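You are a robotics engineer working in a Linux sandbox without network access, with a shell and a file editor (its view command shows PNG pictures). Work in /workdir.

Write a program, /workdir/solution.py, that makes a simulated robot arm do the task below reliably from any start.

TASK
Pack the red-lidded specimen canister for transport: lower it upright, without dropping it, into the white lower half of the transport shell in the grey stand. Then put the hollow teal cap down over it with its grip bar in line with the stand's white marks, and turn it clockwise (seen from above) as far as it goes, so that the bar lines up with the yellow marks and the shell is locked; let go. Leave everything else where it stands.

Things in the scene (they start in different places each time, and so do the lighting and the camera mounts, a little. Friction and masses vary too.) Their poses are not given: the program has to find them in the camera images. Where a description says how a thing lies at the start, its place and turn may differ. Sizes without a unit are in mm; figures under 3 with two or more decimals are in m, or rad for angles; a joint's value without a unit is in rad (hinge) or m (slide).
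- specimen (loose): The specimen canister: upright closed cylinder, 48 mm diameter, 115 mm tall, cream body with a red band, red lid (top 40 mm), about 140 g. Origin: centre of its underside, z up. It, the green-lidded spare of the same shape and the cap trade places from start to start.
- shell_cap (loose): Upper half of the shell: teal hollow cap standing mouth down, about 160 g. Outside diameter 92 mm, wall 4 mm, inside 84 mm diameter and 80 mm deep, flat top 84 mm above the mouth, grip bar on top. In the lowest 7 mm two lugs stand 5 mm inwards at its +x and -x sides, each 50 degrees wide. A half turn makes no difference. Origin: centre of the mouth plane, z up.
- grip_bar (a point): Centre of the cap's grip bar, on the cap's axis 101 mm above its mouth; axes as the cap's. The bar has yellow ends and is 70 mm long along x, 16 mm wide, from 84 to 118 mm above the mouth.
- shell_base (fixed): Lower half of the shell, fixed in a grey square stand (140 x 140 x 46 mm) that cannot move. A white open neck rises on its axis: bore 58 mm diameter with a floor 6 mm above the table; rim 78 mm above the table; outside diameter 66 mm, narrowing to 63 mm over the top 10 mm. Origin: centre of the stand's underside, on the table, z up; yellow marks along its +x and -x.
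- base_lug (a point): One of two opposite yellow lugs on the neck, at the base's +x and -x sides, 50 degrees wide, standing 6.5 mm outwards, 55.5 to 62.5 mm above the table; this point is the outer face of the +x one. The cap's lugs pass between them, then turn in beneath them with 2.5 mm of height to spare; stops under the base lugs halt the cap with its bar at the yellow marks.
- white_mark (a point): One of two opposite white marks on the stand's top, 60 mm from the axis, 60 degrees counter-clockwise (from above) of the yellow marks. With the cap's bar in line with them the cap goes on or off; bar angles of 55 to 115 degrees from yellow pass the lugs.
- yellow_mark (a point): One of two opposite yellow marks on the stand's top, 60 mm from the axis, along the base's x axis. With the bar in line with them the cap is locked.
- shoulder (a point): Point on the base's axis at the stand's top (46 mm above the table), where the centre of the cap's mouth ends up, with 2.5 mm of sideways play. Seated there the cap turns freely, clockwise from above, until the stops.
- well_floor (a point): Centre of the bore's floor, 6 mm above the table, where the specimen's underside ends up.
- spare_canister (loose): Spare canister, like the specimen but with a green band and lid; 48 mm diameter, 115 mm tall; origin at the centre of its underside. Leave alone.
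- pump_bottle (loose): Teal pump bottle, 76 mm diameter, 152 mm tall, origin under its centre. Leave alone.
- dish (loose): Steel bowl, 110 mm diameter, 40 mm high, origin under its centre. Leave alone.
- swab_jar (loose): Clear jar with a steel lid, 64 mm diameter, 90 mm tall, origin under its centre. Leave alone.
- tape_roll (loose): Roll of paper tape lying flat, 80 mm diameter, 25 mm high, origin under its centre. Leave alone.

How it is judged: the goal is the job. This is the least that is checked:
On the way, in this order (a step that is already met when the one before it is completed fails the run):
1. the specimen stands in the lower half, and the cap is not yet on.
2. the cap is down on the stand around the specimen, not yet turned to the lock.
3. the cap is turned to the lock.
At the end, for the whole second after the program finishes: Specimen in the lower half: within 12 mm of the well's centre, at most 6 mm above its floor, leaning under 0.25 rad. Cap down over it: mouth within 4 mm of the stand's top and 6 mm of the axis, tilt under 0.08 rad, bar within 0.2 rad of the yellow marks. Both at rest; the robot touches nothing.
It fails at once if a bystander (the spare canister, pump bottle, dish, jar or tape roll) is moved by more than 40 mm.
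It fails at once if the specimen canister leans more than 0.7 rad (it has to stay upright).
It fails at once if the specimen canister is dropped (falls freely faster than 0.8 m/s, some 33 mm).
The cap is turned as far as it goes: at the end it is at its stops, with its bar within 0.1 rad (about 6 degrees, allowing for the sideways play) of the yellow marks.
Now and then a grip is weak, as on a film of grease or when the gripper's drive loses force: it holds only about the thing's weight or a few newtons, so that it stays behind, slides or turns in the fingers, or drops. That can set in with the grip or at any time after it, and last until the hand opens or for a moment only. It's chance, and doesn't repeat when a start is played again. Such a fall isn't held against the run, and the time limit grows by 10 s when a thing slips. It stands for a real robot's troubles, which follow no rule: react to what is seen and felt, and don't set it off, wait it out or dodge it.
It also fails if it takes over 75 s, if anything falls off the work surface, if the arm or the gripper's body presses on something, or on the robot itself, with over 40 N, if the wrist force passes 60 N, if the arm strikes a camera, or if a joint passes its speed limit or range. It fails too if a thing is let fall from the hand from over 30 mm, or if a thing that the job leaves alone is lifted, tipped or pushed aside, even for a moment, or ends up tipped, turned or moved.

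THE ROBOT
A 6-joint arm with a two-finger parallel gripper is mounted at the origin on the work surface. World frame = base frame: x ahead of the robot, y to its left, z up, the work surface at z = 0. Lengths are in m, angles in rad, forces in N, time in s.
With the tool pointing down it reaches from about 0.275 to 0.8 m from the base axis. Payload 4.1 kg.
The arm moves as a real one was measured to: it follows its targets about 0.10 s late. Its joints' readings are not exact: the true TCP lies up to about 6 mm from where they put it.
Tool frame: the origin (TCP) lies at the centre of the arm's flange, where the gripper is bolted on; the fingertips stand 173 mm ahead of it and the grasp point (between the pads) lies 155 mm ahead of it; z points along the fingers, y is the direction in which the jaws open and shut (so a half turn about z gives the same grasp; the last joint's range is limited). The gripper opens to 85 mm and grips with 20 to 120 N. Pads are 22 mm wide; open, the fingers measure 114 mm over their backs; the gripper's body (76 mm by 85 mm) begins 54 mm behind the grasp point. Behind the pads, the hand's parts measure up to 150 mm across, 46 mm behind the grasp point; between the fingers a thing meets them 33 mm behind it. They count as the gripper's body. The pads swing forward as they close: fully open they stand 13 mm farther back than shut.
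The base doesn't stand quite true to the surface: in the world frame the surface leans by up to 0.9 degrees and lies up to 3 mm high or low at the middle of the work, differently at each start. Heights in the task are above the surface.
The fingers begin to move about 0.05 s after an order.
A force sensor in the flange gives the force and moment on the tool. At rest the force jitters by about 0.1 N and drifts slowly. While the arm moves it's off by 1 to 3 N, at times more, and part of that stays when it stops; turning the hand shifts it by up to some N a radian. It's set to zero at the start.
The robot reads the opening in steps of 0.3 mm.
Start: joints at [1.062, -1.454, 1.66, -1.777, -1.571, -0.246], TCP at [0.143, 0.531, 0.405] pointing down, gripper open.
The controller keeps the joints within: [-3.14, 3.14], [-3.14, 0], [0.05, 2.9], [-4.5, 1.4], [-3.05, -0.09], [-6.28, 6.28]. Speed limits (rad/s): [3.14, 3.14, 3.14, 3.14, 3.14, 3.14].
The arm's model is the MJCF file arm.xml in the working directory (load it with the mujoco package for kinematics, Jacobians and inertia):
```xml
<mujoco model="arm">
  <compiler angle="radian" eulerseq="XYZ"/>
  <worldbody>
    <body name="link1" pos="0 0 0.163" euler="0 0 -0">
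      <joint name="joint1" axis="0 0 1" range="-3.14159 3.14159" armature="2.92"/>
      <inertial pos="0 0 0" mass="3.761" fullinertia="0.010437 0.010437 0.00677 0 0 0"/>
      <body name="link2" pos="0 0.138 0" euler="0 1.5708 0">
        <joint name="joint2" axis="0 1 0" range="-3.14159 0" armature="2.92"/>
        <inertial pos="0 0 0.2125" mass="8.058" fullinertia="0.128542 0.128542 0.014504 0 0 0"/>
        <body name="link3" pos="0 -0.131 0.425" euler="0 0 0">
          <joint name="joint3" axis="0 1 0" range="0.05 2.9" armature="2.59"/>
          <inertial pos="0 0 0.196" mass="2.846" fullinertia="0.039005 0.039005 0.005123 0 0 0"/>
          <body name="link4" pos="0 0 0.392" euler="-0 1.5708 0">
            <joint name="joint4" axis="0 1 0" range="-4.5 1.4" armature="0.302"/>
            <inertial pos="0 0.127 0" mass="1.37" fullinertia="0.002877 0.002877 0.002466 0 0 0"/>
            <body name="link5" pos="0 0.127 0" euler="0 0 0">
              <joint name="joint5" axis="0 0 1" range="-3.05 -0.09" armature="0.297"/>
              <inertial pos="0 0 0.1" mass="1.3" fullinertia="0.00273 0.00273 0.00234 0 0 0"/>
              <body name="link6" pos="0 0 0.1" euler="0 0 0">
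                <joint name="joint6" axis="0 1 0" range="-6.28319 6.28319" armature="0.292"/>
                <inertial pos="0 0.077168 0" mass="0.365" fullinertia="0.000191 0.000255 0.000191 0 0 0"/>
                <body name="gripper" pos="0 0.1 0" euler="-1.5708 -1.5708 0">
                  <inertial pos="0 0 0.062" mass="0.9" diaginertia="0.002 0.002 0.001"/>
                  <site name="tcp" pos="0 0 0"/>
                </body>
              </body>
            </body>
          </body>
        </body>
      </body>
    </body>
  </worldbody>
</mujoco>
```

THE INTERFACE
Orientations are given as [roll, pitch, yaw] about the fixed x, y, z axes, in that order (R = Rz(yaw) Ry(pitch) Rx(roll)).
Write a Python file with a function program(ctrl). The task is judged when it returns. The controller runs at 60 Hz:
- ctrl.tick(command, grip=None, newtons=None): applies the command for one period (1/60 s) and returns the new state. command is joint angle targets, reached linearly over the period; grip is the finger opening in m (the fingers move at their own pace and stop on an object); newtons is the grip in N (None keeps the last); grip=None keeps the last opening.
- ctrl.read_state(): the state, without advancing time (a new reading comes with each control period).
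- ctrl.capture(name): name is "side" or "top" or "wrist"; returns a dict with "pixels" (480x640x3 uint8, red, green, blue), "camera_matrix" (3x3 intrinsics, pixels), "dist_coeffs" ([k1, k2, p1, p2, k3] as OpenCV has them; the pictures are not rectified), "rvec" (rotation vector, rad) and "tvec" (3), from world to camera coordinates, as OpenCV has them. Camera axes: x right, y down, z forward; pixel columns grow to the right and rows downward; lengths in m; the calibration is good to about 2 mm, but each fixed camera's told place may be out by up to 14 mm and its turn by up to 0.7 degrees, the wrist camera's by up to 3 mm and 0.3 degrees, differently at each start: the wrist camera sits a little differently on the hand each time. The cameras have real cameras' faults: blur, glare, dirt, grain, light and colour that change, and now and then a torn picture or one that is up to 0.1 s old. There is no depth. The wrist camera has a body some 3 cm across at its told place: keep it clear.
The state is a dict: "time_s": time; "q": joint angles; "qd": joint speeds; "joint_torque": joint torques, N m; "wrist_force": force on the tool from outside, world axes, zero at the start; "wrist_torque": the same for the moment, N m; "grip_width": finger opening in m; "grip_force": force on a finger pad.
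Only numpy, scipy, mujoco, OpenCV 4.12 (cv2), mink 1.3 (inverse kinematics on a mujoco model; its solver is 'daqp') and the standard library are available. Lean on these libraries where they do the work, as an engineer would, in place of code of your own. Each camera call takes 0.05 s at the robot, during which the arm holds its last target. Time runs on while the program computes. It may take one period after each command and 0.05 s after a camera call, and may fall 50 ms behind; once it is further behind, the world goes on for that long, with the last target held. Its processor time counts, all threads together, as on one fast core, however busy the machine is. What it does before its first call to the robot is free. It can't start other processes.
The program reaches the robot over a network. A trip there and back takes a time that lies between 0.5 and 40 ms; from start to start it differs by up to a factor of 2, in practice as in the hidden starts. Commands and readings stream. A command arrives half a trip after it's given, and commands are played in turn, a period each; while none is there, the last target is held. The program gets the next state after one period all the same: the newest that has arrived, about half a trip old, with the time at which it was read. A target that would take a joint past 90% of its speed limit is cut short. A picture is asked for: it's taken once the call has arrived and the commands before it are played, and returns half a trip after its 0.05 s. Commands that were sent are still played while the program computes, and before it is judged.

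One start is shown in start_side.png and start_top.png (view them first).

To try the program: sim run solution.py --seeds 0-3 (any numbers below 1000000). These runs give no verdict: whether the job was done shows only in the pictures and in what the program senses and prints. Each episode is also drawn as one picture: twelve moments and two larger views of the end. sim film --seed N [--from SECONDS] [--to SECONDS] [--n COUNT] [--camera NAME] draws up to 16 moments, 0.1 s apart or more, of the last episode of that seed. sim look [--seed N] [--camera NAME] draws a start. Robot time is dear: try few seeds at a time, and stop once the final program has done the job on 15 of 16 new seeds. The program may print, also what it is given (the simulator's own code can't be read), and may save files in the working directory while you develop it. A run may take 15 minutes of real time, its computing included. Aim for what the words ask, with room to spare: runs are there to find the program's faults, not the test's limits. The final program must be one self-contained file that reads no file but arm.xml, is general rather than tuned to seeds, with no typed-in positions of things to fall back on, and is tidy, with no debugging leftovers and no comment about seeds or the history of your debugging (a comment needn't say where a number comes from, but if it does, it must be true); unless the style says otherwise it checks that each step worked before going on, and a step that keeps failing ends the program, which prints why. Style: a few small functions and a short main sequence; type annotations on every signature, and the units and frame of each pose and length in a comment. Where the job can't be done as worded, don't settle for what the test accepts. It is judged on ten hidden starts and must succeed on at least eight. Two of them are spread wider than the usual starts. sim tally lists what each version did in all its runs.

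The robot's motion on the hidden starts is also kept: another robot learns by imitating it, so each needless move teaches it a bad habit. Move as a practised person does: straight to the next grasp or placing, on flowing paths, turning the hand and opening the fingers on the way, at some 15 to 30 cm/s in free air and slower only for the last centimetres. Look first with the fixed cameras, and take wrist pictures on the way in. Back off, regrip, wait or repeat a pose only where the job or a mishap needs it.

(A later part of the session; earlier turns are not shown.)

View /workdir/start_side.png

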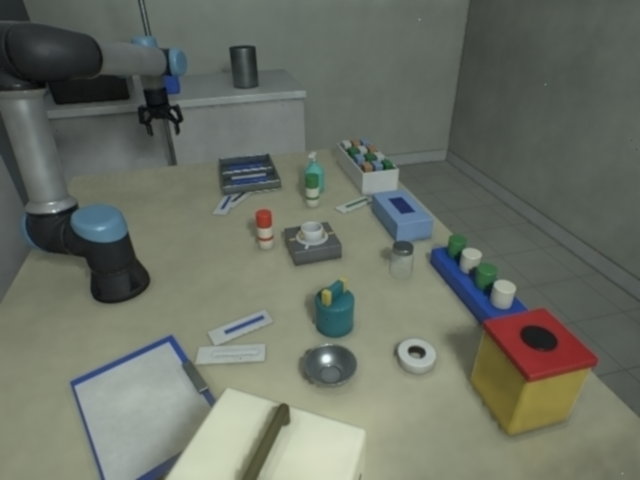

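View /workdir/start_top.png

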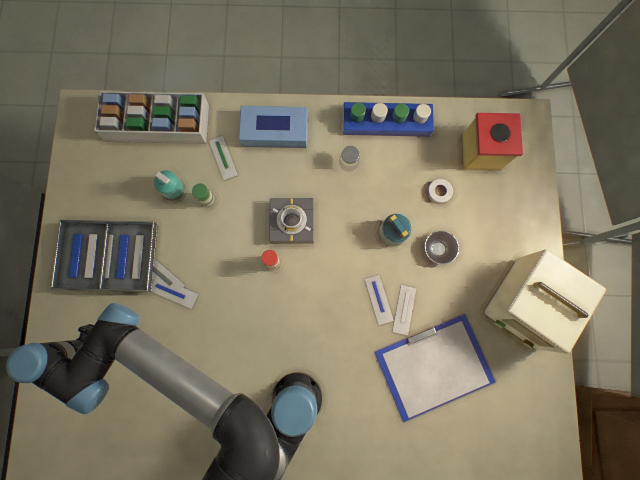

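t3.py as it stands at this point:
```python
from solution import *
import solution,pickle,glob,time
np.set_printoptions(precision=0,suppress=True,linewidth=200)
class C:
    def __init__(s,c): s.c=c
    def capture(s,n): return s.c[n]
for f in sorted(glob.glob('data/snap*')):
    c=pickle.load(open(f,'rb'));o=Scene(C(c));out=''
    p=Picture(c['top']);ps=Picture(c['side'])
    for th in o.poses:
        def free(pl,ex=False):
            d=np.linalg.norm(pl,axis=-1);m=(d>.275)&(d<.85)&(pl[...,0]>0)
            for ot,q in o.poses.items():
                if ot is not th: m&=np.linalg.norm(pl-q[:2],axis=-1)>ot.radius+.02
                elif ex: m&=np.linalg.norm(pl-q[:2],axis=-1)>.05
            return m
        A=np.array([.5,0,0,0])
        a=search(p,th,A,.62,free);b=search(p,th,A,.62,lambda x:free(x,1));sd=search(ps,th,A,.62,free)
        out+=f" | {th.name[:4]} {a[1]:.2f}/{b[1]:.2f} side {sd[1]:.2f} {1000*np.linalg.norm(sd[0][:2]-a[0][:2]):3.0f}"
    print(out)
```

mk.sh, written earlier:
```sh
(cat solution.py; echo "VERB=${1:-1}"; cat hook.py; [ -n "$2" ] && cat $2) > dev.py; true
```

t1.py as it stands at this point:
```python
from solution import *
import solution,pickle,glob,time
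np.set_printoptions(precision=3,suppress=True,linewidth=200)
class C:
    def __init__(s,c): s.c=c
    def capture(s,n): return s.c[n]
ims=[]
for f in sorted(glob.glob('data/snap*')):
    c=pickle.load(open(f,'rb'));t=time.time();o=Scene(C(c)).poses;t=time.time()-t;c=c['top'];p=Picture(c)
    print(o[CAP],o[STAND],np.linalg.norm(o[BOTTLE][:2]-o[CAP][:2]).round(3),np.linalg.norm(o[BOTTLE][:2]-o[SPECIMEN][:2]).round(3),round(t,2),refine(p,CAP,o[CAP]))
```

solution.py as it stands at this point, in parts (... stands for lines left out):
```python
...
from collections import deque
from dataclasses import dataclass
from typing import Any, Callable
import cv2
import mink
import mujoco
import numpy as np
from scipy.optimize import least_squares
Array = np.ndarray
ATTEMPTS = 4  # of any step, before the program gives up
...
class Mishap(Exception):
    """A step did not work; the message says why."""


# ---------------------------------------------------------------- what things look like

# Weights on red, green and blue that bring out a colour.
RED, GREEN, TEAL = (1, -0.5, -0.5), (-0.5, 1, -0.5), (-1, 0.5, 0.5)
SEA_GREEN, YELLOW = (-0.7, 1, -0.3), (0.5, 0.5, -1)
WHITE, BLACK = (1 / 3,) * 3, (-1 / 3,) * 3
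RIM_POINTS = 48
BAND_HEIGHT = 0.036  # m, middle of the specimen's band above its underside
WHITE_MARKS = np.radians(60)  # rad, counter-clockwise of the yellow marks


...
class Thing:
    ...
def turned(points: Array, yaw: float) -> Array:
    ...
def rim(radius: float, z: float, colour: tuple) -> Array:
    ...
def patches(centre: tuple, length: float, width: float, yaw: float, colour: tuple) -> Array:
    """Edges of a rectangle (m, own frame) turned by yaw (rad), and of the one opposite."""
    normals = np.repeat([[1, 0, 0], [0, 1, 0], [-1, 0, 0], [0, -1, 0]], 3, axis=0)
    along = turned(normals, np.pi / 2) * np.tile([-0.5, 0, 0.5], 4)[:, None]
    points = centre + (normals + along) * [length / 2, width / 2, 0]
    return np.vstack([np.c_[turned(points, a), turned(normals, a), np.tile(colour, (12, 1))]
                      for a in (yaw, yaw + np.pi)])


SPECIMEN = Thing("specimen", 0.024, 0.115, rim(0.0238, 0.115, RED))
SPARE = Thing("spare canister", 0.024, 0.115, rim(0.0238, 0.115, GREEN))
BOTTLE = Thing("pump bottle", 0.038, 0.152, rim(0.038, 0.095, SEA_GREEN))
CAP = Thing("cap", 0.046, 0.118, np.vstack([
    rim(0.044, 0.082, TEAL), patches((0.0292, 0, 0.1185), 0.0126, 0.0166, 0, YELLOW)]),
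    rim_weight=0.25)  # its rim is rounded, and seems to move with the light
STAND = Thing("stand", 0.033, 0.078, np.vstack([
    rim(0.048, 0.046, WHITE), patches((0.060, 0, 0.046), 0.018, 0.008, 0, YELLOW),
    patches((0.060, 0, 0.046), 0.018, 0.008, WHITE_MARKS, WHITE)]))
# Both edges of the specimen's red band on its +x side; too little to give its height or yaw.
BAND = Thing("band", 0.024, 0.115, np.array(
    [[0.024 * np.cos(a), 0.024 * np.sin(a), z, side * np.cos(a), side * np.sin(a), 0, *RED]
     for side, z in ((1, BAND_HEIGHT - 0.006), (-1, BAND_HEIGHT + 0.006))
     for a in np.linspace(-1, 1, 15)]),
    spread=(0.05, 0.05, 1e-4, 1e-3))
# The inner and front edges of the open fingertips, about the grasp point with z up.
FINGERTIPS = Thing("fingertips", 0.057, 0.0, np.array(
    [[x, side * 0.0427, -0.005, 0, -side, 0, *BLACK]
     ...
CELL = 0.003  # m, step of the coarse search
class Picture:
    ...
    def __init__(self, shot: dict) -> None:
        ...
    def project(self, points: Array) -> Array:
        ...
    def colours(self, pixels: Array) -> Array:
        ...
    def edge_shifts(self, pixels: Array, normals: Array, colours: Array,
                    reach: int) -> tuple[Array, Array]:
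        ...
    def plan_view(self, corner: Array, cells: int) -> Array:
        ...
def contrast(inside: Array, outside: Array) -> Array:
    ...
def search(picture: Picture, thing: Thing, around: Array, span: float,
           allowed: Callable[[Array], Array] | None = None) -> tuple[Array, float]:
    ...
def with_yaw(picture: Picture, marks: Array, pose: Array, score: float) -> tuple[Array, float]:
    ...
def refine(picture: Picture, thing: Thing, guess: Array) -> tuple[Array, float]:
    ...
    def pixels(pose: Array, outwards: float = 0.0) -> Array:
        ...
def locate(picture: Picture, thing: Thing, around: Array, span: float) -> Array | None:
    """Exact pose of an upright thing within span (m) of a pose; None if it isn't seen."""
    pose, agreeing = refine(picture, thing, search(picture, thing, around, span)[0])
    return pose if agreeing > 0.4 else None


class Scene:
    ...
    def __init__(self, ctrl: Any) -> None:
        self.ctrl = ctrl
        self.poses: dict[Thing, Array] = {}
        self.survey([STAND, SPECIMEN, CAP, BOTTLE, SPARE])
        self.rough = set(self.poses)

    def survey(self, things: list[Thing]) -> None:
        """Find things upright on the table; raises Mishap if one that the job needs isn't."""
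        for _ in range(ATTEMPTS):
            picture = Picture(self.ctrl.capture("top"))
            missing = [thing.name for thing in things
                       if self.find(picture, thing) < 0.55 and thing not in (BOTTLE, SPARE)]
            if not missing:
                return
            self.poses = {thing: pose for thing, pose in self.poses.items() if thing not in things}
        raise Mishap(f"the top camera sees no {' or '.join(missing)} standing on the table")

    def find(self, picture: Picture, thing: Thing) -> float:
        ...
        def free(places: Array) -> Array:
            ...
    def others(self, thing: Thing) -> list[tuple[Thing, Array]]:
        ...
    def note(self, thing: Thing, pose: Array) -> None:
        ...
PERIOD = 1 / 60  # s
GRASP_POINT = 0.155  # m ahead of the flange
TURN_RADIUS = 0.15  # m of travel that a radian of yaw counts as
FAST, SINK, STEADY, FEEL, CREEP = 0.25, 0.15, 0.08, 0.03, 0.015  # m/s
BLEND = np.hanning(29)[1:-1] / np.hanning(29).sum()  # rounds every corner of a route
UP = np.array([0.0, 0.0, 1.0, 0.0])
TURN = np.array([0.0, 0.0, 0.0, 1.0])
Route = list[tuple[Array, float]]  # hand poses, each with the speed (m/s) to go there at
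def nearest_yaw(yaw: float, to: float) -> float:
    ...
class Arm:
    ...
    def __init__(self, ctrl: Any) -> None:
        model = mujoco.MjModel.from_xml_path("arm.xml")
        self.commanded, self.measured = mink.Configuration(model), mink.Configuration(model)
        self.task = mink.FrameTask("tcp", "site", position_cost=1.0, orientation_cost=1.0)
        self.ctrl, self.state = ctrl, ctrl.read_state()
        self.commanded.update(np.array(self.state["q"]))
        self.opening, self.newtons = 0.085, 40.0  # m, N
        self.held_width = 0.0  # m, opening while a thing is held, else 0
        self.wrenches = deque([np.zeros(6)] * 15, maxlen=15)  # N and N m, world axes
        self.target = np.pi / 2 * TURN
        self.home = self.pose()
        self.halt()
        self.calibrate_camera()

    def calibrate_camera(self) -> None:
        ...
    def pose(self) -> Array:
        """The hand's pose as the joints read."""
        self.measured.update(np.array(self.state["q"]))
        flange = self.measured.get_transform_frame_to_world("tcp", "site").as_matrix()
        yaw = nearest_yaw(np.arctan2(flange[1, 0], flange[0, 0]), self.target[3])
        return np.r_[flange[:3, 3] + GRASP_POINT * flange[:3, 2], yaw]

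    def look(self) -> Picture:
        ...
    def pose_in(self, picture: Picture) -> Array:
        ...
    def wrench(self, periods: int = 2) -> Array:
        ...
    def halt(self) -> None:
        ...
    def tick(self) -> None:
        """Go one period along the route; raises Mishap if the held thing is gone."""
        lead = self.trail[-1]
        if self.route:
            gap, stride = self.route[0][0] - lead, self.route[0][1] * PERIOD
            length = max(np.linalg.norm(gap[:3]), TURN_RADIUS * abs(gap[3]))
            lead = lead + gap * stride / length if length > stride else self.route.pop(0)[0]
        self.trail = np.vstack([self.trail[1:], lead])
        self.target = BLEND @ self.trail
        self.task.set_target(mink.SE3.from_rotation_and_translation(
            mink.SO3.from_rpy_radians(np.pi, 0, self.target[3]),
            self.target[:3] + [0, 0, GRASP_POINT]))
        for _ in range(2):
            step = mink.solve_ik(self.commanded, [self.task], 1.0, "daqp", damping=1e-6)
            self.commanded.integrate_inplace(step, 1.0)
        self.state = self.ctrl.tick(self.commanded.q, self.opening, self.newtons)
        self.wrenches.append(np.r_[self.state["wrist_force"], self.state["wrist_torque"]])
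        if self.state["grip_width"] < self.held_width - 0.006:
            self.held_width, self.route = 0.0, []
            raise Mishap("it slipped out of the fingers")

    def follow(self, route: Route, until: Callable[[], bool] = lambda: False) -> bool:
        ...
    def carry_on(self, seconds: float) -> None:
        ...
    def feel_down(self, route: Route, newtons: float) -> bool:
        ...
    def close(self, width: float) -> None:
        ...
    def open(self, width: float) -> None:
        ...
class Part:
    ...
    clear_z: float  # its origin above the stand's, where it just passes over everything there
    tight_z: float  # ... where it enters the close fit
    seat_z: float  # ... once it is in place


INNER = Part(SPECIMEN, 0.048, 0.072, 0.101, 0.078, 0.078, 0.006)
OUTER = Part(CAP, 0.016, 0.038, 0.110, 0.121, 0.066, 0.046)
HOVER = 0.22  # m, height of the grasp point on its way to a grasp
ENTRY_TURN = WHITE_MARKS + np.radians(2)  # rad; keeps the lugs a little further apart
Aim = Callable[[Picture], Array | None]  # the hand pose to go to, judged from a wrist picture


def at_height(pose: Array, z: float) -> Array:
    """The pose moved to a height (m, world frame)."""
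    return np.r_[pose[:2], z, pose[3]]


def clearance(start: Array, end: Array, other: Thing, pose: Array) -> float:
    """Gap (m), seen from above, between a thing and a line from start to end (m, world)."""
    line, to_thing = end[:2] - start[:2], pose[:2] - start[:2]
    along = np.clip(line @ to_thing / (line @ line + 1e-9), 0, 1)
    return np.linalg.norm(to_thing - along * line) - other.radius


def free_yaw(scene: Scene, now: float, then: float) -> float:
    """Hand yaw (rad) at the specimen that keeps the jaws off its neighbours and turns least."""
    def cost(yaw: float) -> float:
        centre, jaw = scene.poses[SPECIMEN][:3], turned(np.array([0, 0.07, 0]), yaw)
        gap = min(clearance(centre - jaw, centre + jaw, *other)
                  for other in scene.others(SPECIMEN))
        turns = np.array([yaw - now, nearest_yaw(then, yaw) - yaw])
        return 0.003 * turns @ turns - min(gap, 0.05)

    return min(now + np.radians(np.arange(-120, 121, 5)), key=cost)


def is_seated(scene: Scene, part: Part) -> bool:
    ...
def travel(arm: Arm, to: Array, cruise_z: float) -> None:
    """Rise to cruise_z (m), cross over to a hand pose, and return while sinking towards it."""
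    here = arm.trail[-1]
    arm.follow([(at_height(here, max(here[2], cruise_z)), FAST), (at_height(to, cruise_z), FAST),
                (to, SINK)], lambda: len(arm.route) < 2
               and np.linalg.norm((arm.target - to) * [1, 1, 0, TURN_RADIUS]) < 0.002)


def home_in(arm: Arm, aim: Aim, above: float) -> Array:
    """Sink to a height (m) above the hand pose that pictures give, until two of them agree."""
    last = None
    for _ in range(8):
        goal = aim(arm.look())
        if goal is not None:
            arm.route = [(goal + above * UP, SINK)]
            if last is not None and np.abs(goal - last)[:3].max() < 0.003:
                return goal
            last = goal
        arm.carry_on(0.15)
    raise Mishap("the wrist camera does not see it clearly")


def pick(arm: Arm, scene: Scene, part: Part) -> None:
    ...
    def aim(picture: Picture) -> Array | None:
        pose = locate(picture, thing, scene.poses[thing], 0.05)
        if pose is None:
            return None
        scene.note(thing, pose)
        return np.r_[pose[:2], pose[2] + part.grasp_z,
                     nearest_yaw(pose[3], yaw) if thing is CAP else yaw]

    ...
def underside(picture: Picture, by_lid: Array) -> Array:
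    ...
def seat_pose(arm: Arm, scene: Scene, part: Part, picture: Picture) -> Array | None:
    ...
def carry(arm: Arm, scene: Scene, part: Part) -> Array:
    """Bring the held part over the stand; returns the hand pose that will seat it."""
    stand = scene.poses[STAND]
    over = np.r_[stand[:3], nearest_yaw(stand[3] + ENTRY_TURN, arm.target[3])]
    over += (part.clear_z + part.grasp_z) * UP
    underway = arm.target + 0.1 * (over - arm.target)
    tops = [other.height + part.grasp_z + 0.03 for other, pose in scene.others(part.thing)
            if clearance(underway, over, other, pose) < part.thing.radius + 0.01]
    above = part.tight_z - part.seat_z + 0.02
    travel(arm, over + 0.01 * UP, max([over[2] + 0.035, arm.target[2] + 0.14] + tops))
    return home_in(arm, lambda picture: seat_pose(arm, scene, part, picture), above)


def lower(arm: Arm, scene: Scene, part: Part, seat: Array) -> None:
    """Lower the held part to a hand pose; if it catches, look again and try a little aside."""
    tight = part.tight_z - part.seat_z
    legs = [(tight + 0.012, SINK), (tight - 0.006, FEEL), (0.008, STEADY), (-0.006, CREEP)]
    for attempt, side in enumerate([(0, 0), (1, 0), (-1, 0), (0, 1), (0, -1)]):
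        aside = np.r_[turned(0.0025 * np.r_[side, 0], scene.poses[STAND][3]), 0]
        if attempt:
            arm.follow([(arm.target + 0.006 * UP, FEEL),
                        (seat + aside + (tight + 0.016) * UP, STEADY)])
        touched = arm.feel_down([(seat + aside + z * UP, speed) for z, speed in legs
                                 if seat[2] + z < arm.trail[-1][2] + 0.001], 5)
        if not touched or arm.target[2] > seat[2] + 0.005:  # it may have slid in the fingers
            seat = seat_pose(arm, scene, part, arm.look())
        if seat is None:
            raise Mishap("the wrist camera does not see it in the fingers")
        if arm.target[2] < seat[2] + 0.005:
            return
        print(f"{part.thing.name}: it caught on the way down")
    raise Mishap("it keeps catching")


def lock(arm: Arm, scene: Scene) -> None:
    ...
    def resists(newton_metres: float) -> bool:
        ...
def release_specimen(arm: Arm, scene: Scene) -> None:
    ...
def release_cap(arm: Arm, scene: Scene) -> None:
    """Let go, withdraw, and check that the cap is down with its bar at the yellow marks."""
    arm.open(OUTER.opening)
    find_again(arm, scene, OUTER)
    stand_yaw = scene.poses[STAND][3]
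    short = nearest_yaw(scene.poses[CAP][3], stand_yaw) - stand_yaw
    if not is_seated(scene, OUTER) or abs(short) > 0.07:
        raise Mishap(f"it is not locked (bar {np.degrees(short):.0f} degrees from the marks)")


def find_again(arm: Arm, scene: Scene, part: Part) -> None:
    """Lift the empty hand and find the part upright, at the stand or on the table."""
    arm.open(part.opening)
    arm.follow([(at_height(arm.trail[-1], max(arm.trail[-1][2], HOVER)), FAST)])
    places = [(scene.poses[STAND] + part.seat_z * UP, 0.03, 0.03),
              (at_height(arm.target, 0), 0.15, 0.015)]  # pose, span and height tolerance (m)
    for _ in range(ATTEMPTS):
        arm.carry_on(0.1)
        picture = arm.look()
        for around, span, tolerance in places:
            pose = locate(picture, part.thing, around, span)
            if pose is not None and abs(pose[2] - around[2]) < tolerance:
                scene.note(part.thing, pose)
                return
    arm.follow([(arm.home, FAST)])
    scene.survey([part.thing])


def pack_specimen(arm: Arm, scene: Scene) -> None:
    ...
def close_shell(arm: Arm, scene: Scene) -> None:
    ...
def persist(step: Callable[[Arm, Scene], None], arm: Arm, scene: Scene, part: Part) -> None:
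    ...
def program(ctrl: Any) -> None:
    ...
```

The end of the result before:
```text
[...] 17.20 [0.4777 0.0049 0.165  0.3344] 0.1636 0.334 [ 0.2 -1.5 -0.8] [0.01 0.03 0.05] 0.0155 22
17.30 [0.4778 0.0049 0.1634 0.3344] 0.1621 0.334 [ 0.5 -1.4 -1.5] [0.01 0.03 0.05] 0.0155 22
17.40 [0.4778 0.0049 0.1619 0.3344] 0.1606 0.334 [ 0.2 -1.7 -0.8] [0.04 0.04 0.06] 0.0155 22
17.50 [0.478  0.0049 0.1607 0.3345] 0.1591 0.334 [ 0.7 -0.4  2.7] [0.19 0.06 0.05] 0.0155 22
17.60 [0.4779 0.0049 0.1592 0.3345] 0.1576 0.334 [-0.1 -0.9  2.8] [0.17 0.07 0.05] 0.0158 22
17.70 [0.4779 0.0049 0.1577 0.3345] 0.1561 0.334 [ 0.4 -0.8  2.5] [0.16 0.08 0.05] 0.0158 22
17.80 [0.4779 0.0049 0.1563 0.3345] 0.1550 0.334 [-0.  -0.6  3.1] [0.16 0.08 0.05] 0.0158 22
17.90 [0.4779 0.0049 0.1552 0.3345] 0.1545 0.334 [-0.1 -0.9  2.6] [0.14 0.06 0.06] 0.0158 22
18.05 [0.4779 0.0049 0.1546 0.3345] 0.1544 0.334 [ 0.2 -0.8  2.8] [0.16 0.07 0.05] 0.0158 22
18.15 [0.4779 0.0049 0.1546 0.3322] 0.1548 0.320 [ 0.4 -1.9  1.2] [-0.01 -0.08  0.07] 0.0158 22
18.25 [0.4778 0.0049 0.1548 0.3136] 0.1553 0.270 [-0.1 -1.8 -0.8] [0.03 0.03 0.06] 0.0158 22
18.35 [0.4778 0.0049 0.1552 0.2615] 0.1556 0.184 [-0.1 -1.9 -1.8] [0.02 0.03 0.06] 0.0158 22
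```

```bash
cd /workdir; python - <<'E'
s=open('solution.py').read()
s=s.replace("SEA_GREEN, YELLOW = (-0.7, 1, -0.3), (0.5, 0.5, -1)","SEA_GREEN, YELLOW, STEEL = (-0.7, 1, -0.3), (0.5, 0.5, -1), (-0.8, -0.8, 1.3)")
s=s.replace('CAP = Thing("cap"','JAR = Thing("jar", 0.032, 0.090, rim(0.032, 0.090, STEEL))\nCAP = Thing("cap"')
s=s.replace("self.survey([STAND, SPECIMEN, CAP, BOTTLE, SPARE])","self.survey([STAND, SPECIMEN, CAP, *BYSTANDERS])").replace("thing not in (BOTTLE, SPARE)","thing not in BYSTANDERS")
s=s.replace("# Both edges of","BYSTANDERS = (BOTTLE, SPARE, JAR)  # those tall enough to be in the hand's way\n# Both edges of")
s=s.replace("agreeing > 0.4","agreeing > 0.35")
s=s.replace("        self.target = np.pi / 2 * TURN\n","        self.target = np.zeros(4)  # the hand pose last commanded\n")
s=s.replace("yaw = nearest_yaw(np.arctan2(flange[1, 0], flange[0, 0]), self.target[3])","yaw = np.unwrap([self.target[3], np.arctan2(flange[1, 0], flange[0, 0])])[1]")
a=s.index('def clearance(');b=s.index('def free_yaw(')
s=s[:a]+'''def closest(start: Array, end: Array, place: Array) -> Array:
    """The point of a line that, seen from above, is closest to a place (all m, world frame)."""
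    line = (end - start)[:2]
    return start + (end - start) * np.clip(line @ (place - start)[:2] / (line @ line + 1e-9), 0, 1)


def clearance(start: Array, end: Array, other: Thing, pose: Array) -> float:
    """Gap (m), seen from above, between a line (m, world frame) and a thing at a pose."""
    return np.linalg.norm((closest(start, end, pose) - pose)[:2]) - other.radius


'''+s[b:]
a=s.index('    here = arm.trail[-1]\n');b=s.index('def home_in(')
s=s[:a]+'''    start = at_height(arm.trail[-1], max(arm.trail[-1][2], cruise_z))
    end = at_height(to, cruise_z)
    via = closest(start, end, np.zeros(4))
    via[:2] *= max(1.0, INNER_REACH / np.linalg.norm(via[:2]))

    def sinking() -> bool:
        aside = np.linalg.norm((arm.target - to) * [1, 1, 0, TURN_RADIUS])
        return len(arm.route) < 2 and aside < 0.002

    arm.follow([(start, FAST), (via, FAST), (end, FAST), (to, SINK)], sinking)


'''+s[b:]
s=s.replace("HOVER = 0.22 ","INNER_REACH = 0.30  # m from the arm's base axis; routes bend to stay outside it\nHOVER = 0.22 ")
s=s.replace('''        if pose is None:
            return None
        scene.note(thing, pose)''','''        if pose is None or abs(pose[2] - scene.poses[thing][2]) > 0.025:
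            return None
        scene.note(thing, pose)''')
a=s.index("    over = np.r_[stand[:3], nearest_yaw(stand[3] + ENTRY_TURN, arm.target[3])]");b=s.index('def lower(')
s=s[:a]+'''    level = np.r_[stand[:3], nearest_yaw(stand[3] + ENTRY_TURN, arm.target[3])] + part.grasp_z * UP
    underway = arm.target + 0.1 * (level - arm.target)
    tops = [other.height + 0.03 for other, pose in scene.others(part.thing)
            if clearance(underway, level, other, pose) < part.thing.radius + 0.01]
    lift = max([CARRY_HEIGHT, part.clear_z + 0.035] + tops)
    travel(arm, level + (part.clear_z + 0.01) * UP, level[2] + lift)
    return home_in(arm, lambda picture: seat_pose(arm, scene, part, picture),
                   part.tight_z - part.seat_z + 0.02)


'''+s[b:]
s=s.replace("ENTRY_TURN = ","CARRY_HEIGHT = 0.135  # m, least height of a carried part's underside above the table\nENTRY_TURN = ",1)
s=s.replace("    arm.open(OUTER.opening)\n    find_again","    find_again")
s=s.replace('"""Lift the empty hand and find the part upright, at the stand or on the table."""','"""Open and lift the hand, and find the part upright, at the stand or on the table."""')
# a waypoint that is already reached costs no time
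s=s.replace('''        lead = self.trail[-1]
        if self.route:
            gap, stride = self.route[0][0] - lead, self.route[0][1] * PERIOD
            length = max(np.linalg.norm(gap[:3]), TURN_RADIUS * abs(gap[3]))
            lead = lead + gap * stride / length if length > stride else self.route.pop(0)[0]
''','''        lead, time_left = self.trail[-1], PERIOD
        while self.route and time_left > 0:
            gap, speed = self.route[0][0] - lead, self.route[0][1]
            needed = max(np.linalg.norm(gap[:3]), TURN_RADIUS * abs(gap[3])) / speed
            lead = lead + gap * time_left / needed if needed > time_left else self.route.pop(0)[0]
            time_left -= needed
''')
open('solution.py','w').write(s)
E
python t3.py | cut -d'|' -f7 | paste - - - -; python - <<'E'
exec(open('t1.py').read().split('ims=[]')[0])
print([Scene(C(pickle.load(open(f,'rb')))).poses[JAR][:2].round(2).tolist() for f in sorted(glob.glob('data/snap*'))])
E
cat > f_drop.py <<'E'
# test fault: fingers forced open for 0.3 s, DELAY s after the NTH firm grip begins
_t0=_C.tick;_S=dict(n=0,t=None,was=False)
def _tick(s,q,g=None,n=None):
    if g==0 and not _S['was']:
        _S['n']+=1
        if _S['n']==NTH:_S['t']=s.t
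    _S['was']=g==0
    if _S['t'] and g==0 and DELAY<s.t-_S['t']<DELAY+.25: g=WIDTH
    return _t0(s,q,g,n)
_C.tick=_tick
E
sh mk.sh 1 f_drop.py; echo "NTH,DELAY,WIDTH=2,1.6,.022" >> dev.py; sim run dev.py --seeds 31
```

```text
 jar 0.73/0.69 side 0.76  78	 jar 0.78/0.75 side 0.72  85	 jar 0.81/0.69 side 0.67 481	 jar 0.82/0.74 side 0.78  92
 jar 0.80/0.70 side 0.70  53	 jar 0.68/0.65 side 0.70 957	 jar 0.78/0.68 side 0.77  60	 jar 0.80/0.70 side 0.67 329
 jar 0.83/0.75 side 0.69 406	 jar 0.73/0.67 side 0.73 949	 jar 0.83/0.69 side 0.78 100	 jar 0.71/0.69 side 0.67 551
 jar 0.69/0.66 side 0.71 520	 jar 0.70/0.65 side 0.73  69	 jar 0.76/0.71 side 0.68  66	 jar 0.73/0.72 side 0.79 108
[[0.78, -0.18], [0.75, -0.2], [0.78, -0.16], [0.74, -0.18], [0.77, -0.21], [0.26, 0.54], [0.77, -0.18], [0.75, -0.14], [0.73, -0.18], [0.27, 0.54], [0.77, -0.12], [0.83, -0.15], [0.77, -0.21], [0.79, -0.18], [0.77, -0.19], [0.84, -0.14]]
seed 31: ran (1.46 s, 0.05 s of it while the program computed)
  peaks (forces smoothed over 0.04 s; joint_speed as a share of its limit): {'wrist_N': 0.04, 'joint_speed': 0.0}
  printed:
      0.00 see fingertips [0.1444 0.5326 0.2499 1.3006] 1.00
    0.00 end pick [0.1429 0.5311 0.2497 1.308 ] F [0. 0. 0. 0. 0. 0.] w 0.0854
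    Traceback (most recent call last):
      File "/workdir/dev.py", line 686, in program
        try: _program(_c)
             ~~~~~~~~^^^^
      File "/workdir/dev.py", line 650, in program
        persist(pack_specimen, arm, scene, INNER)
        ~~~~~~~^^^^^^^^^^^^^^^^^^^^^^^^^^^^^^^^^^
      File "/workdir/dev.py", line 638, in persist
        return step(arm, scene)
      File "/workdir/dev.py", line 619, in pack_specimen
        pick(arm, scene, INNER)
        ~~~~^^^^^^^^^^^^^^^^^^^
      File "/workdir/dev.py", line 676, in w
        try: return f(arm,*a,**k)
                    ~^^^^^^^^^^^^
      File "/workdir/dev.py", line 480, in pick
        else free_yaw(scene, now, scene.poses[STAND][3] + ENTRY_TURN))
             ~~~~~~~~^^^^^^^^^^^^^^^^^^^^^^^^^^^^^^^^^^^^^^^^^^^^^^^^
      File "/workdir/dev.py", line 439, in free_yaw
        return min(now + np.radians(np.arange(-120, 121, 5)), key=cost)
      File "/workdir/dev.py", line 434, in cost
        gap = min(clearance(centre - jaw, centre + jaw, *other)
      File "/workdir/dev.py", line 434, in <genexpr>
        gap = min(clearance(centre - jaw, centre + jaw, *other)
                  ~~~~~~~~~^^^^^^^^^^^^^^^^^^^^^^^^^^^^^^^^^^^^
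      File "/workdir/dev.py", line 427, in clearance
        return np.linalg.norm((closest(start, end, pose) - pose)[:2]) - other.radius
                               ~~~~~~~^^^^^^^^^^^^^^^^^^
      File "/workdir/dev.py", line 422, in closest
        return start + (end - start) * np.clip(line @ (place - start)[:2] / (line @ line + 1e-9), 0, 1)
                                                       ~~~~~~^~~~~~~
    ValueError: operands could not be broadcast together with shapes (4,) (3,) 
1 run
```

```bash
cd /workdir; python - <<'E'
s=open('solution.py').read()
s=s.replace('''    line = (end - start)[:2]
    return start + (end - start) * np.clip(line @ (place - start)[:2] / (line @ line + 1e-9), 0, 1)''','''    line, to_place = end[:2] - start[:2], place[:2] - start[:2]
    return start + (end - start) * np.clip(line @ to_place / (line @ line + 1e-9), 0, 1)''')
s=s.replace("np.linalg.norm((closest(start, end, pose) - pose)[:2])","np.linalg.norm(closest(start, end, pose)[:2] - pose[:2])")
open('solution.py','w').write(s)
E
cat > t10.py <<'E'
exec(open('t1.py').read().split('ims=[]')[0])
cs=[pickle.load(open(f,'rb')) for f in sorted(glob.glob('data/snap*'))]
sc=[(Scene(C(c)),Picture(c['top'])) for c in cs]
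for col in [(-.5,-.5,1),(-1,-1,2),(-1.5,-1.5,3),(-1.5,-1.5,2.7),(-1,-1,1.5),(-.5,-.5,.5),(0,-2,2),(0,-2,1.7)]:
    J=Thing('jar',.032,.09,rim(.032,.09,col));r=[]
    for s,p in sc:
        s.poses.pop(JAR,0);v=s.find(p,J);q=s.poses.pop(J);r.append((abs(q[0]-.76)<.05 and abs(q[1]+.18)<.08,v))
    print(col,sum(a for a,b in r),np.round([b for a,b in r],2))
E
python t10.py; sh mk.sh 1 f_drop.py; echo "NTH,DELAY,WIDTH=2,1.6,.022" >> dev.py; sim run dev.py --seeds 31
```

```text
(-0.5, -0.5, 1) 1 [0.66 0.7  0.67 0.68 0.67 0.64 0.65 0.72 0.72 0.67 0.65 0.64 0.64 0.65 0.66 0.66]
(-1, -1, 2) 6 [0.79 0.82 0.81 0.85 0.84 0.74 0.79 0.86 0.89 0.83 0.83 0.76 0.78 0.8  0.81 0.81]
(-1.5, -1.5, 3) 7 [0.87 0.88 0.87 0.92 0.91 0.79 0.87 0.9  0.95 0.89 0.87 0.81 0.85 0.87 0.88 0.88]
(-1.5, -1.5, 2.7) 13 [0.83 0.89 0.9  0.91 0.87 0.79 0.87 0.88 0.91 0.87 0.89 0.81 0.85 0.84 0.88 0.88]
(-1, -1, 1.5) 14 [0.78 0.83 0.87 0.87 0.85 0.7  0.84 0.81 0.87 0.76 0.87 0.74 0.74 0.76 0.81 0.77]
(-0.5, -0.5, 0.5) 9 [0.62 0.67 0.77 0.73 0.73 0.58 0.75 0.62 0.73 0.61 0.76 0.57 0.61 0.57 0.61 0.63]
(0, -2, 2) 12 [0.72 0.78 0.75 0.83 0.8  0.71 0.73 0.86 0.84 0.74 0.81 0.76 0.72 0.72 0.8  0.79]
(0, -2, 1.7) 15 [0.75 0.79 0.82 0.85 0.84 0.71 0.79 0.84 0.85 0.72 0.84 0.75 0.69 0.71 0.8  0.77]
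seed 31: ran (21.0 s, 0.05 s of it while the program computed)
  peaks (forces smoothed over 0.04 s; joint_speed as a share of its limit): {'wrist_N': 10.75, 'joint_speed': 0.31}
  printed:
      0.00 see fingertips [0.1444 0.5326 0.2499 1.3006] 1.00
      4.17 see specimen [ 0.4783 -0.3346 -0.003   0.0407] 1.00
      4.38 see specimen [ 0.4785 -0.3341 -0.002   0.1537] 1.00
    5.62 end pick [ 0.4786 -0.3343  0.0993  1.2207] F [ 0.2735 -0.0051  6.2731 -0.0538 -0.179   0.0001] w 0.0471
      7.56 see specimen [ 0.6286 -0.1237  0.1297  1.0462] 0.85
      7.56 see band [ 0.6301 -0.1238  0.1297  1.0553] 0.90
      7.56 see stand [ 0.6347 -0.1135  0.0042 -0.0644] 0.80
      7.77 see specimen [ 0.6344 -0.1155  0.1129  1.0078] 0.92
      7.77 see band [ 0.6358 -0.1158  0.1129  1.0477] 0.90
      7.77 see stand [ 0.6342 -0.1136  0.0037 -0.0651] 0.74
    7.77 end carry [ 0.634  -0.116   0.2142  1.0477] F [ 0.6368 -0.1419 -0.8224 -0.007  -0.0498  0.0127] w 0.0471
    10.13 end lower [ 0.6317 -0.1136  0.109   1.017 ] F [-2.0177 -0.0964  6.0258  0.076   0.6097  0.0223] w 0.0471
      10.33 see stand [ 0.6337 -0.1133  0.0047 -0.0617] 0.64
      10.33 see specimen [ 0.6315 -0.1138  0.0084 -0.0123] 0.94
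      11.91 see cap [ 0.5476  0.0546  0.0064 -1.1513] 0.93
      12.12 see cap [ 0.5474  0.0546  0.0058 -1.1511] 0.86
    13.21 end pick [0.5476 0.0546 0.116  1.9905] F [-1.5501  1.1177  5.9332  0.191  -0.3589 -0.0249] w 0.0152
      14.89 see cap [ 0.6318 -0.0803  0.1583  2.0489] 0.11
    15.00 end carry [ 0.6323 -0.1108  0.2587  1.0368] F [ 0.2754 -0.7483 -0.0531 -0.1184 -0.0401  0.0022] w 0.0087
    cap: it slipped out of the fingers
      15.32 see cap [ 0.6555 -0.0863  0.0493  0.1155] 0.17
      15.32 see cap [ 0.6755 -0.0993  0.0015  0.4628] 0.08
      15.48 see cap [ 0.6551 -0.0866  0.0477  0.116 ] 0.15
      15.48 see cap [ 0.6767 -0.0986  0.0099  0.3902] 0.06
      15.64 see cap [ 0.6551 -0.0865  0.0483  0.1179] 0.17
      15.64 see cap [ 0.6764 -0.1022 -0.0019  0.5111] 0.08
      15.80 see cap [ 0.6551 -0.0867  0.0476  0.1143] 0.15
      15.80 see cap [ 0.6755 -0.0981  0.0024  0.4757] 0.10
    stopped: the top camera sees no cap standing on the table
    spec-stand mm [-2.2 -0.5  3.6] cap-stand [41.8 15.2 -2.3] bar 0.537 pics 18 minagree {'fingertips': 1.0, 'stand': 0.64, 'band': 0.9, 'cap': 0.06, 'specimen': 0.85}
seed 31 drawn, picture: /workdir/pics/film_39_31.png
1 run
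```

```bash
cd /workdir; sed -i 's/(-0.8, -0.8, 1.3)/(-0.3, -1.5, 1.4)/' solution.py; sed -i 's/^for col in .*/for col in [STEEL,(0,-2,1.6),(-.5,-1.5,1.6)]:/' t10.py; python t10.py; sim film --seed 31 --from 14.4 --to 16 --n 8 --camera wrist
```

View /workdir/pics/film_39_31.png

```text
(-0.3, -1.5, 1.4) 12 [0.74 0.78 0.83 0.85 0.84 0.67 0.8  0.81 0.85 0.72 0.84 0.72 0.68 0.7  0.77 0.74]
(0, -2, 1.6) 14 [0.76 0.79 0.83 0.86 0.85 0.7  0.81 0.83 0.86 0.74 0.85 0.74 0.69 0.71 0.79 0.75]
(-0.5, -1.5, 1.6) 15 [0.77 0.81 0.85 0.86 0.85 0.69 0.82 0.83 0.86 0.75 0.86 0.75 0.72 0.74 0.8  0.77]
picture: /workdir/pics/part_0_31.png
```

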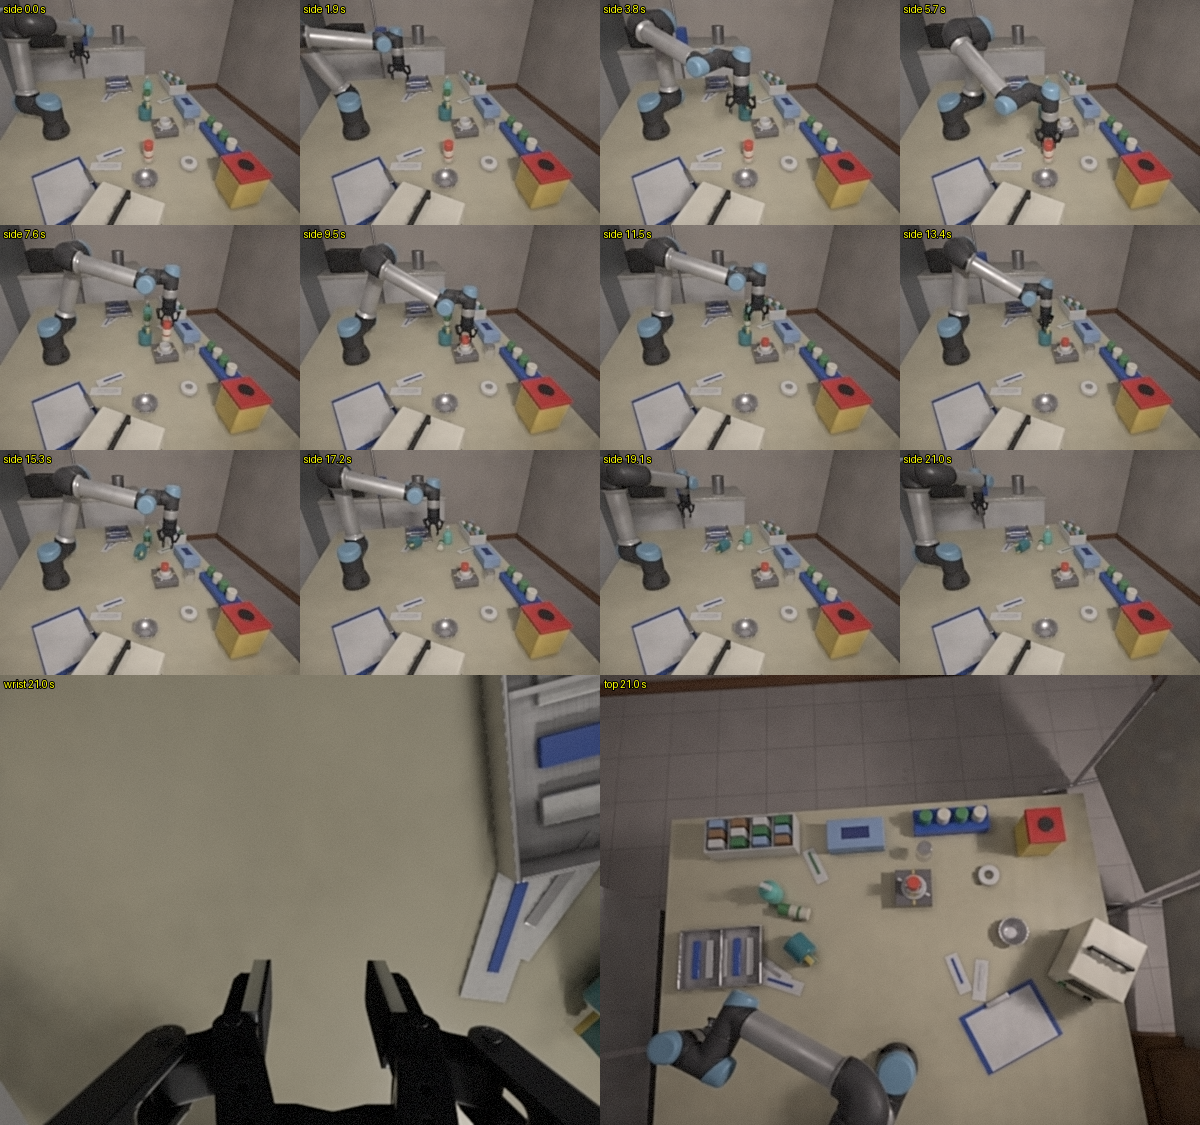

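```bash
cd /workdir; sed -i 's/(-0.3, -1.5, 1.4)/(-0.5, -1.5, 1.6)/' solution.py
cat > f_drop.py <<'E'
_t0=_C.tick;_S=dict(n=0,t=None,was=False)
def _tick(s,q,g=None,n=None):
    if g==0 and not _S['was']: _S['n']+=1;_S['t']=s.t
    _S['was']=g==0
    if g==0 and _S['n'] in FAULTS:
        d,w=FAULTS[_S['n']]
        if d<s.t-_S['t']<d+.25: g=w
    return _t0(s,q,g,n)
_C.tick=_tick
E
sh mk.sh 1 f_drop.py; echo "FAULTS={1:(1.15,.052),3:(1.2,.02)}" >> dev.py; sim run dev.py --seeds 25 | grep -v 'see band\|see stand'
sh mk.sh 1 f_drop.py; echo "FAULTS={1:(3.3,.052),2:(2.6,.02)}" >> dev.py; sim run dev.py --seeds 31 | grep -v 'see band\|see stand'
```

```text
seed 25: ran (34.27 s)
  peaks (forces smoothed over 0.04 s; joint_speed as a share of its limit): {'wrist_N': 3.06, 'joint_speed': 0.22}
  printed:
      0.00 see fingertips [0.1397 0.5309 0.25   1.3109] 1.00
      2.64 see specimen [ 0.5762  0.1597 -0.0029 -0.0299] 1.00
      2.84 see specimen [ 0.5761  0.1602 -0.0018 -0.0153] 1.00
    4.10 end pick [0.5761 0.1602 0.0992 1.308 ] F [-1.0653  0.5584  5.837   0.0447  0.2226  0.0006] w 0.0471
    5.40 end carry [0.5931 0.052  0.236  1.1111] F [ 1.2872  1.4807 -0.2056 -0.0361 -0.0177  0.0056] w 0.0412
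    specimen: it slipped out of the fingers
      5.90 see specimen [ 0.6176 -0.0578  0.042   2.1745] 0.42
      5.90 see specimen [ 0.4539  0.0996  0.007  -1.4503] 0.17
      6.05 see specimen [ 0.617  -0.0591  0.0403  2.4477] 0.38
      6.05 see specimen [ 0.4494  0.1002  0.0008 -0.7295] 0.21
      6.21 see specimen [ 0.617  -0.0593  0.0396  2.237 ] 0.35
      6.21 see specimen [ 0.4468  0.101  -0.0031 -1.1279] 0.19
      6.36 see specimen [ 0.6173 -0.0586  0.0408  2.3945] 0.42
      6.36 see specimen [ 0.446   0.1012 -0.0039 -0.7175] 0.23
      12.02 see specimen [ 0.3941  0.1134 -0.0666 -0.003 ] 0.46
      12.22 see specimen [ 0.3945  0.1083 -0.0845 -0.0119] 0.52
      12.43 see specimen [ 0.3956  0.1144 -0.0642  0.0266] 0.33
      12.63 see specimen [0.3912 0.134  0.0237 0.0021] 0.12
      12.83 see specimen [0.3918 0.1335 0.0102 0.0046] 0.12
      13.04 see specimen [0.3876 0.1692 0.1536 0.0032] 0.10
      13.24 see specimen [0.3908 0.1409 0.0447 0.0074] 0.15
      13.45 see specimen [0.3909 0.1417 0.0445 0.007 ] 0.15
    13.65 end pick [0.371  0.096  0.161  1.0462] F [-0.399   0.3371  0.8473 -0.0331 -0.026   0.0126] w 0.0719
    specimen: the wrist camera does not see it clearly
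      14.57 see specimen [ 0.5862 -0.0683  0.006  -0.2443] 0.00
      14.57 see specimen [ 0.3943  0.1073 -0.0865  1.0579] 0.50
      14.72 see specimen [ 0.5862 -0.0683  0.006  -0.2443] 0.00
      14.72 see specimen [ 0.3944  0.1071 -0.0873  1.0563] 0.52
      14.88 see specimen [ 0.6351 -0.1151  0.0048  0.9045] 0.04
      14.88 see specimen [ 0.3941  0.1083 -0.0815  1.0323] 0.48
      15.03 see specimen [ 0.5862 -0.0683  0.006  -0.2443] 0.00
      15.03 see specimen [ 0.3941  0.1088 -0.0804  1.0375] 0.52
      19.76 see specimen [ 0.395   0.1084 -0.0825 -0.0011] 0.52
      19.96 see specimen [ 0.3942  0.1087 -0.0808 -0.0257] 0.48
      20.17 see specimen [ 0.3964  0.115  -0.0623 -0.0278] 0.29
      20.37 see specimen [ 0.3961  0.1155 -0.0559  0.0046] 0.25
      20.57 see specimen [0.3914 0.1361 0.0229 0.0054] 0.15
      20.77 see specimen [0.3916 0.1356 0.0215 0.0074] 0.10
      20.98 see specimen [0.3917 0.1336 0.0095 0.0014] 0.12
      21.18 see specimen [0.3877 0.1698 0.156  0.0032] 0.08
    21.39 end pick [0.371  0.096  0.161  1.0462] F [-0.1839  0.5364  0.7946 -0.0301 -0.0097  0.0055] w 0.0719
    specimen: the wrist camera does not see it clearly
      22.31 see specimen [ 0.5862 -0.0683  0.006  -0.2443] 0.00
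      22.31 see specimen [ 0.3942  0.1078 -0.0845  1.0315] 0.48
      22.46 see specimen [ 0.6357 -0.1164  0.0043  0.9866] 0.04
      22.46 see specimen [ 0.3944  0.1074 -0.0864  1.0508] 0.48
      22.62 see specimen [ 0.6158 -0.0752  0.0089  1.377 ] 0.10
      22.62 see specimen [ 0.3941  0.1081 -0.0824  1.0311] 0.48
      22.77 see specimen [ 0.6401 -0.1198  0.0039  0.4376] 0.04
      22.77 see specimen [ 0.3942  0.1079 -0.0841  1.0324] 0.46
      27.49 see specimen [ 0.3985  0.1068 -0.0864 -0.0037] 0.48
      27.70 see specimen [ 0.3941  0.1091 -0.0798 -0.0164] 0.48
      27.90 see specimen [ 0.3941  0.1127 -0.0705  0.0414] 0.35
      28.11 see specimen [0.3919 0.1316 0.0026 0.0038] 0.12
      28.31 see specimen [0.3873 0.1722 0.1657 0.0027] 0.12
      28.52 see specimen [0.3916 0.1322 0.0114 0.0077] 0.15
      28.72 see specimen [0.3911 0.1361 0.0306 0.0056] 0.17
      28.93 see specimen [0.3903 0.1411 0.0534 0.0065] 0.12
    29.12 end pick [0.371  0.096  0.161  1.0462] F [-0.8117  0.479   0.7109 -0.0273 -0.0281 -0.001 ] w 0.0719
    specimen: the wrist camera does not see it clearly
      30.04 see specimen [ 0.6346 -0.1149  0.0055  0.532 ] 0.06
      30.04 see specimen [ 0.3942  0.108  -0.0835  1.0306] 0.50
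      30.20 see specimen [ 0.5862 -0.0683  0.006  -0.2443] 0.00
      30.20 see specimen [ 0.3941  0.1081 -0.0827  1.0349] 0.48
      30.35 see specimen [ 0.6363 -0.1163  0.0034  1.0359] 0.08
      30.35 see specimen [ 0.3944  0.1073 -0.0866  1.0469] 0.48
      30.51 see specimen [ 0.635  -0.1151  0.0059  0.6329] 0.06
      30.51 see specimen [ 0.3941  0.109  -0.0797  1.0354] 0.50
    stopped: the specimen is not in place after 4 attempts
seed 25 drawn, picture: /workdir/pics/film_40_25.png
1 run
seed 31: ran (22.97 s)
  peaks (forces smoothed over 0.04 s; joint_speed as a share of its limit): {'wrist_N': 34.15, 'joint_speed': 0.32}
  printed:
      0.00 see fingertips [0.1444 0.5326 0.2499 1.3006] 1.00
      4.12 see specimen [ 0.4782 -0.3346 -0.0031  0.0894] 1.00
      4.33 see specimen [ 0.4784 -0.3342 -0.0022  0.217 ] 1.00
    5.59 end pick [ 0.4786 -0.3343  0.0991  1.2207] F [ 0.6541  0.0832  6.2908 -0.0407 -0.1596  0.0012] w 0.0471
      7.53 see specimen [ 0.6285 -0.1237  0.1301  1.0488] 0.90
      7.73 see specimen [ 0.6343 -0.1156  0.1132  1.0316] 0.85
    7.73 end carry [ 0.6339 -0.1161  0.2143  1.0476] F [ 0.4033  0.0168  0.0206 -0.002  -0.0425  0.0156] w 0.0471
    9.05 end lower [ 0.6317 -0.1137  0.1527  1.0166] F [-0.7047 -0.778   0.1606 -0.0332 -0.0056  0.0165] w 0.0400
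    specimen: it slipped out of the fingers
      10.12 see specimen [ 0.63   -0.1126  0.0064 -0.0126] 1.00
      11.24 see cap [ 0.5473  0.0548  0.007  -1.147 ] 0.82
      11.45 see cap [ 0.5478  0.054   0.0043 -1.1535] 0.89
    12.56 end pick [0.548  0.054  0.1145 1.9881] F [-2.0167  0.814   6.8514  0.1032 -0.0718 -0.0091] w 0.0152
      14.24 see cap [ 0.6294 -0.1035  0.154   1.0743] 0.62
      14.45 see cap [ 0.6341 -0.1129  0.1405  1.019 ] 0.64
    14.45 end carry [ 0.6338 -0.1131  0.2519  1.0205] F [ 0.2002 -0.5674 -1.2526 -0.0685 -0.0396  0.0117] w 0.0152
      15.28 see cap [ 0.6408 -0.1039  0.0657  1.0138] 0.24
    15.28 end lower [ 0.6339 -0.114   0.1852  1.0165] F [-1.9756 -0.1422  7.7485  0.2252  0.7701 -0.0463] w 0.0155
    cap: the wrist camera does not see it in the fingers
      15.69 see cap [ 0.6418 -0.103   0.085   1.0422] 0.24
      15.90 see cap [ 0.6407 -0.1038  0.112   1.0202] 0.28
      16.11 see cap [ 0.641  -0.1038  0.1351  1.0226] 0.26
      16.32 see cap [ 0.6338 -0.1159  0.1152  1.0171] 0.69
      16.53 see cap [ 0.641  -0.1035  0.1252  1.0202] 0.28
      16.74 see cap [ 0.6412 -0.103   0.1204  1.0216] 0.26
      16.95 see cap [ 0.634  -0.1142  0.0938  1.0165] 0.68
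    16.95 end carry [ 0.6344 -0.1119  0.2303  1.0166] F [-0.1837 -0.6027 -1.1399 -0.0328 -0.0238  0.0093] w 0.0138
    18.61 end lower [ 0.6346 -0.1113  0.1855  1.0166] F [-1.4368  0.2144  4.7571  0.1845  0.5414  0.0092] w 0.0138
    20.79 end lock [ 0.6345 -0.1113  0.1865 -0.0704] F [ 0.2741 -3.7298 -1.3709 -0.0684 -0.0251  0.284 ] w 0.0138
      21.61 see cap [ 0.6315 -0.113   0.0491 -0.043 ] 0.58
    done: the specimen is packed and the shell is locked
    spec-stand mm [-4.1  1.1  2.6] cap-stand [-2.7  0.7 45.3] bar 0.023 pics 20 minagree {'stand': 0.66, 'cap': 0.24, 'band': 0.87, 'specimen': 0.85, 'fingertips': 1.0}
seed 31 drawn, picture: /workdir/pics/film_41_31.png
1 run
```

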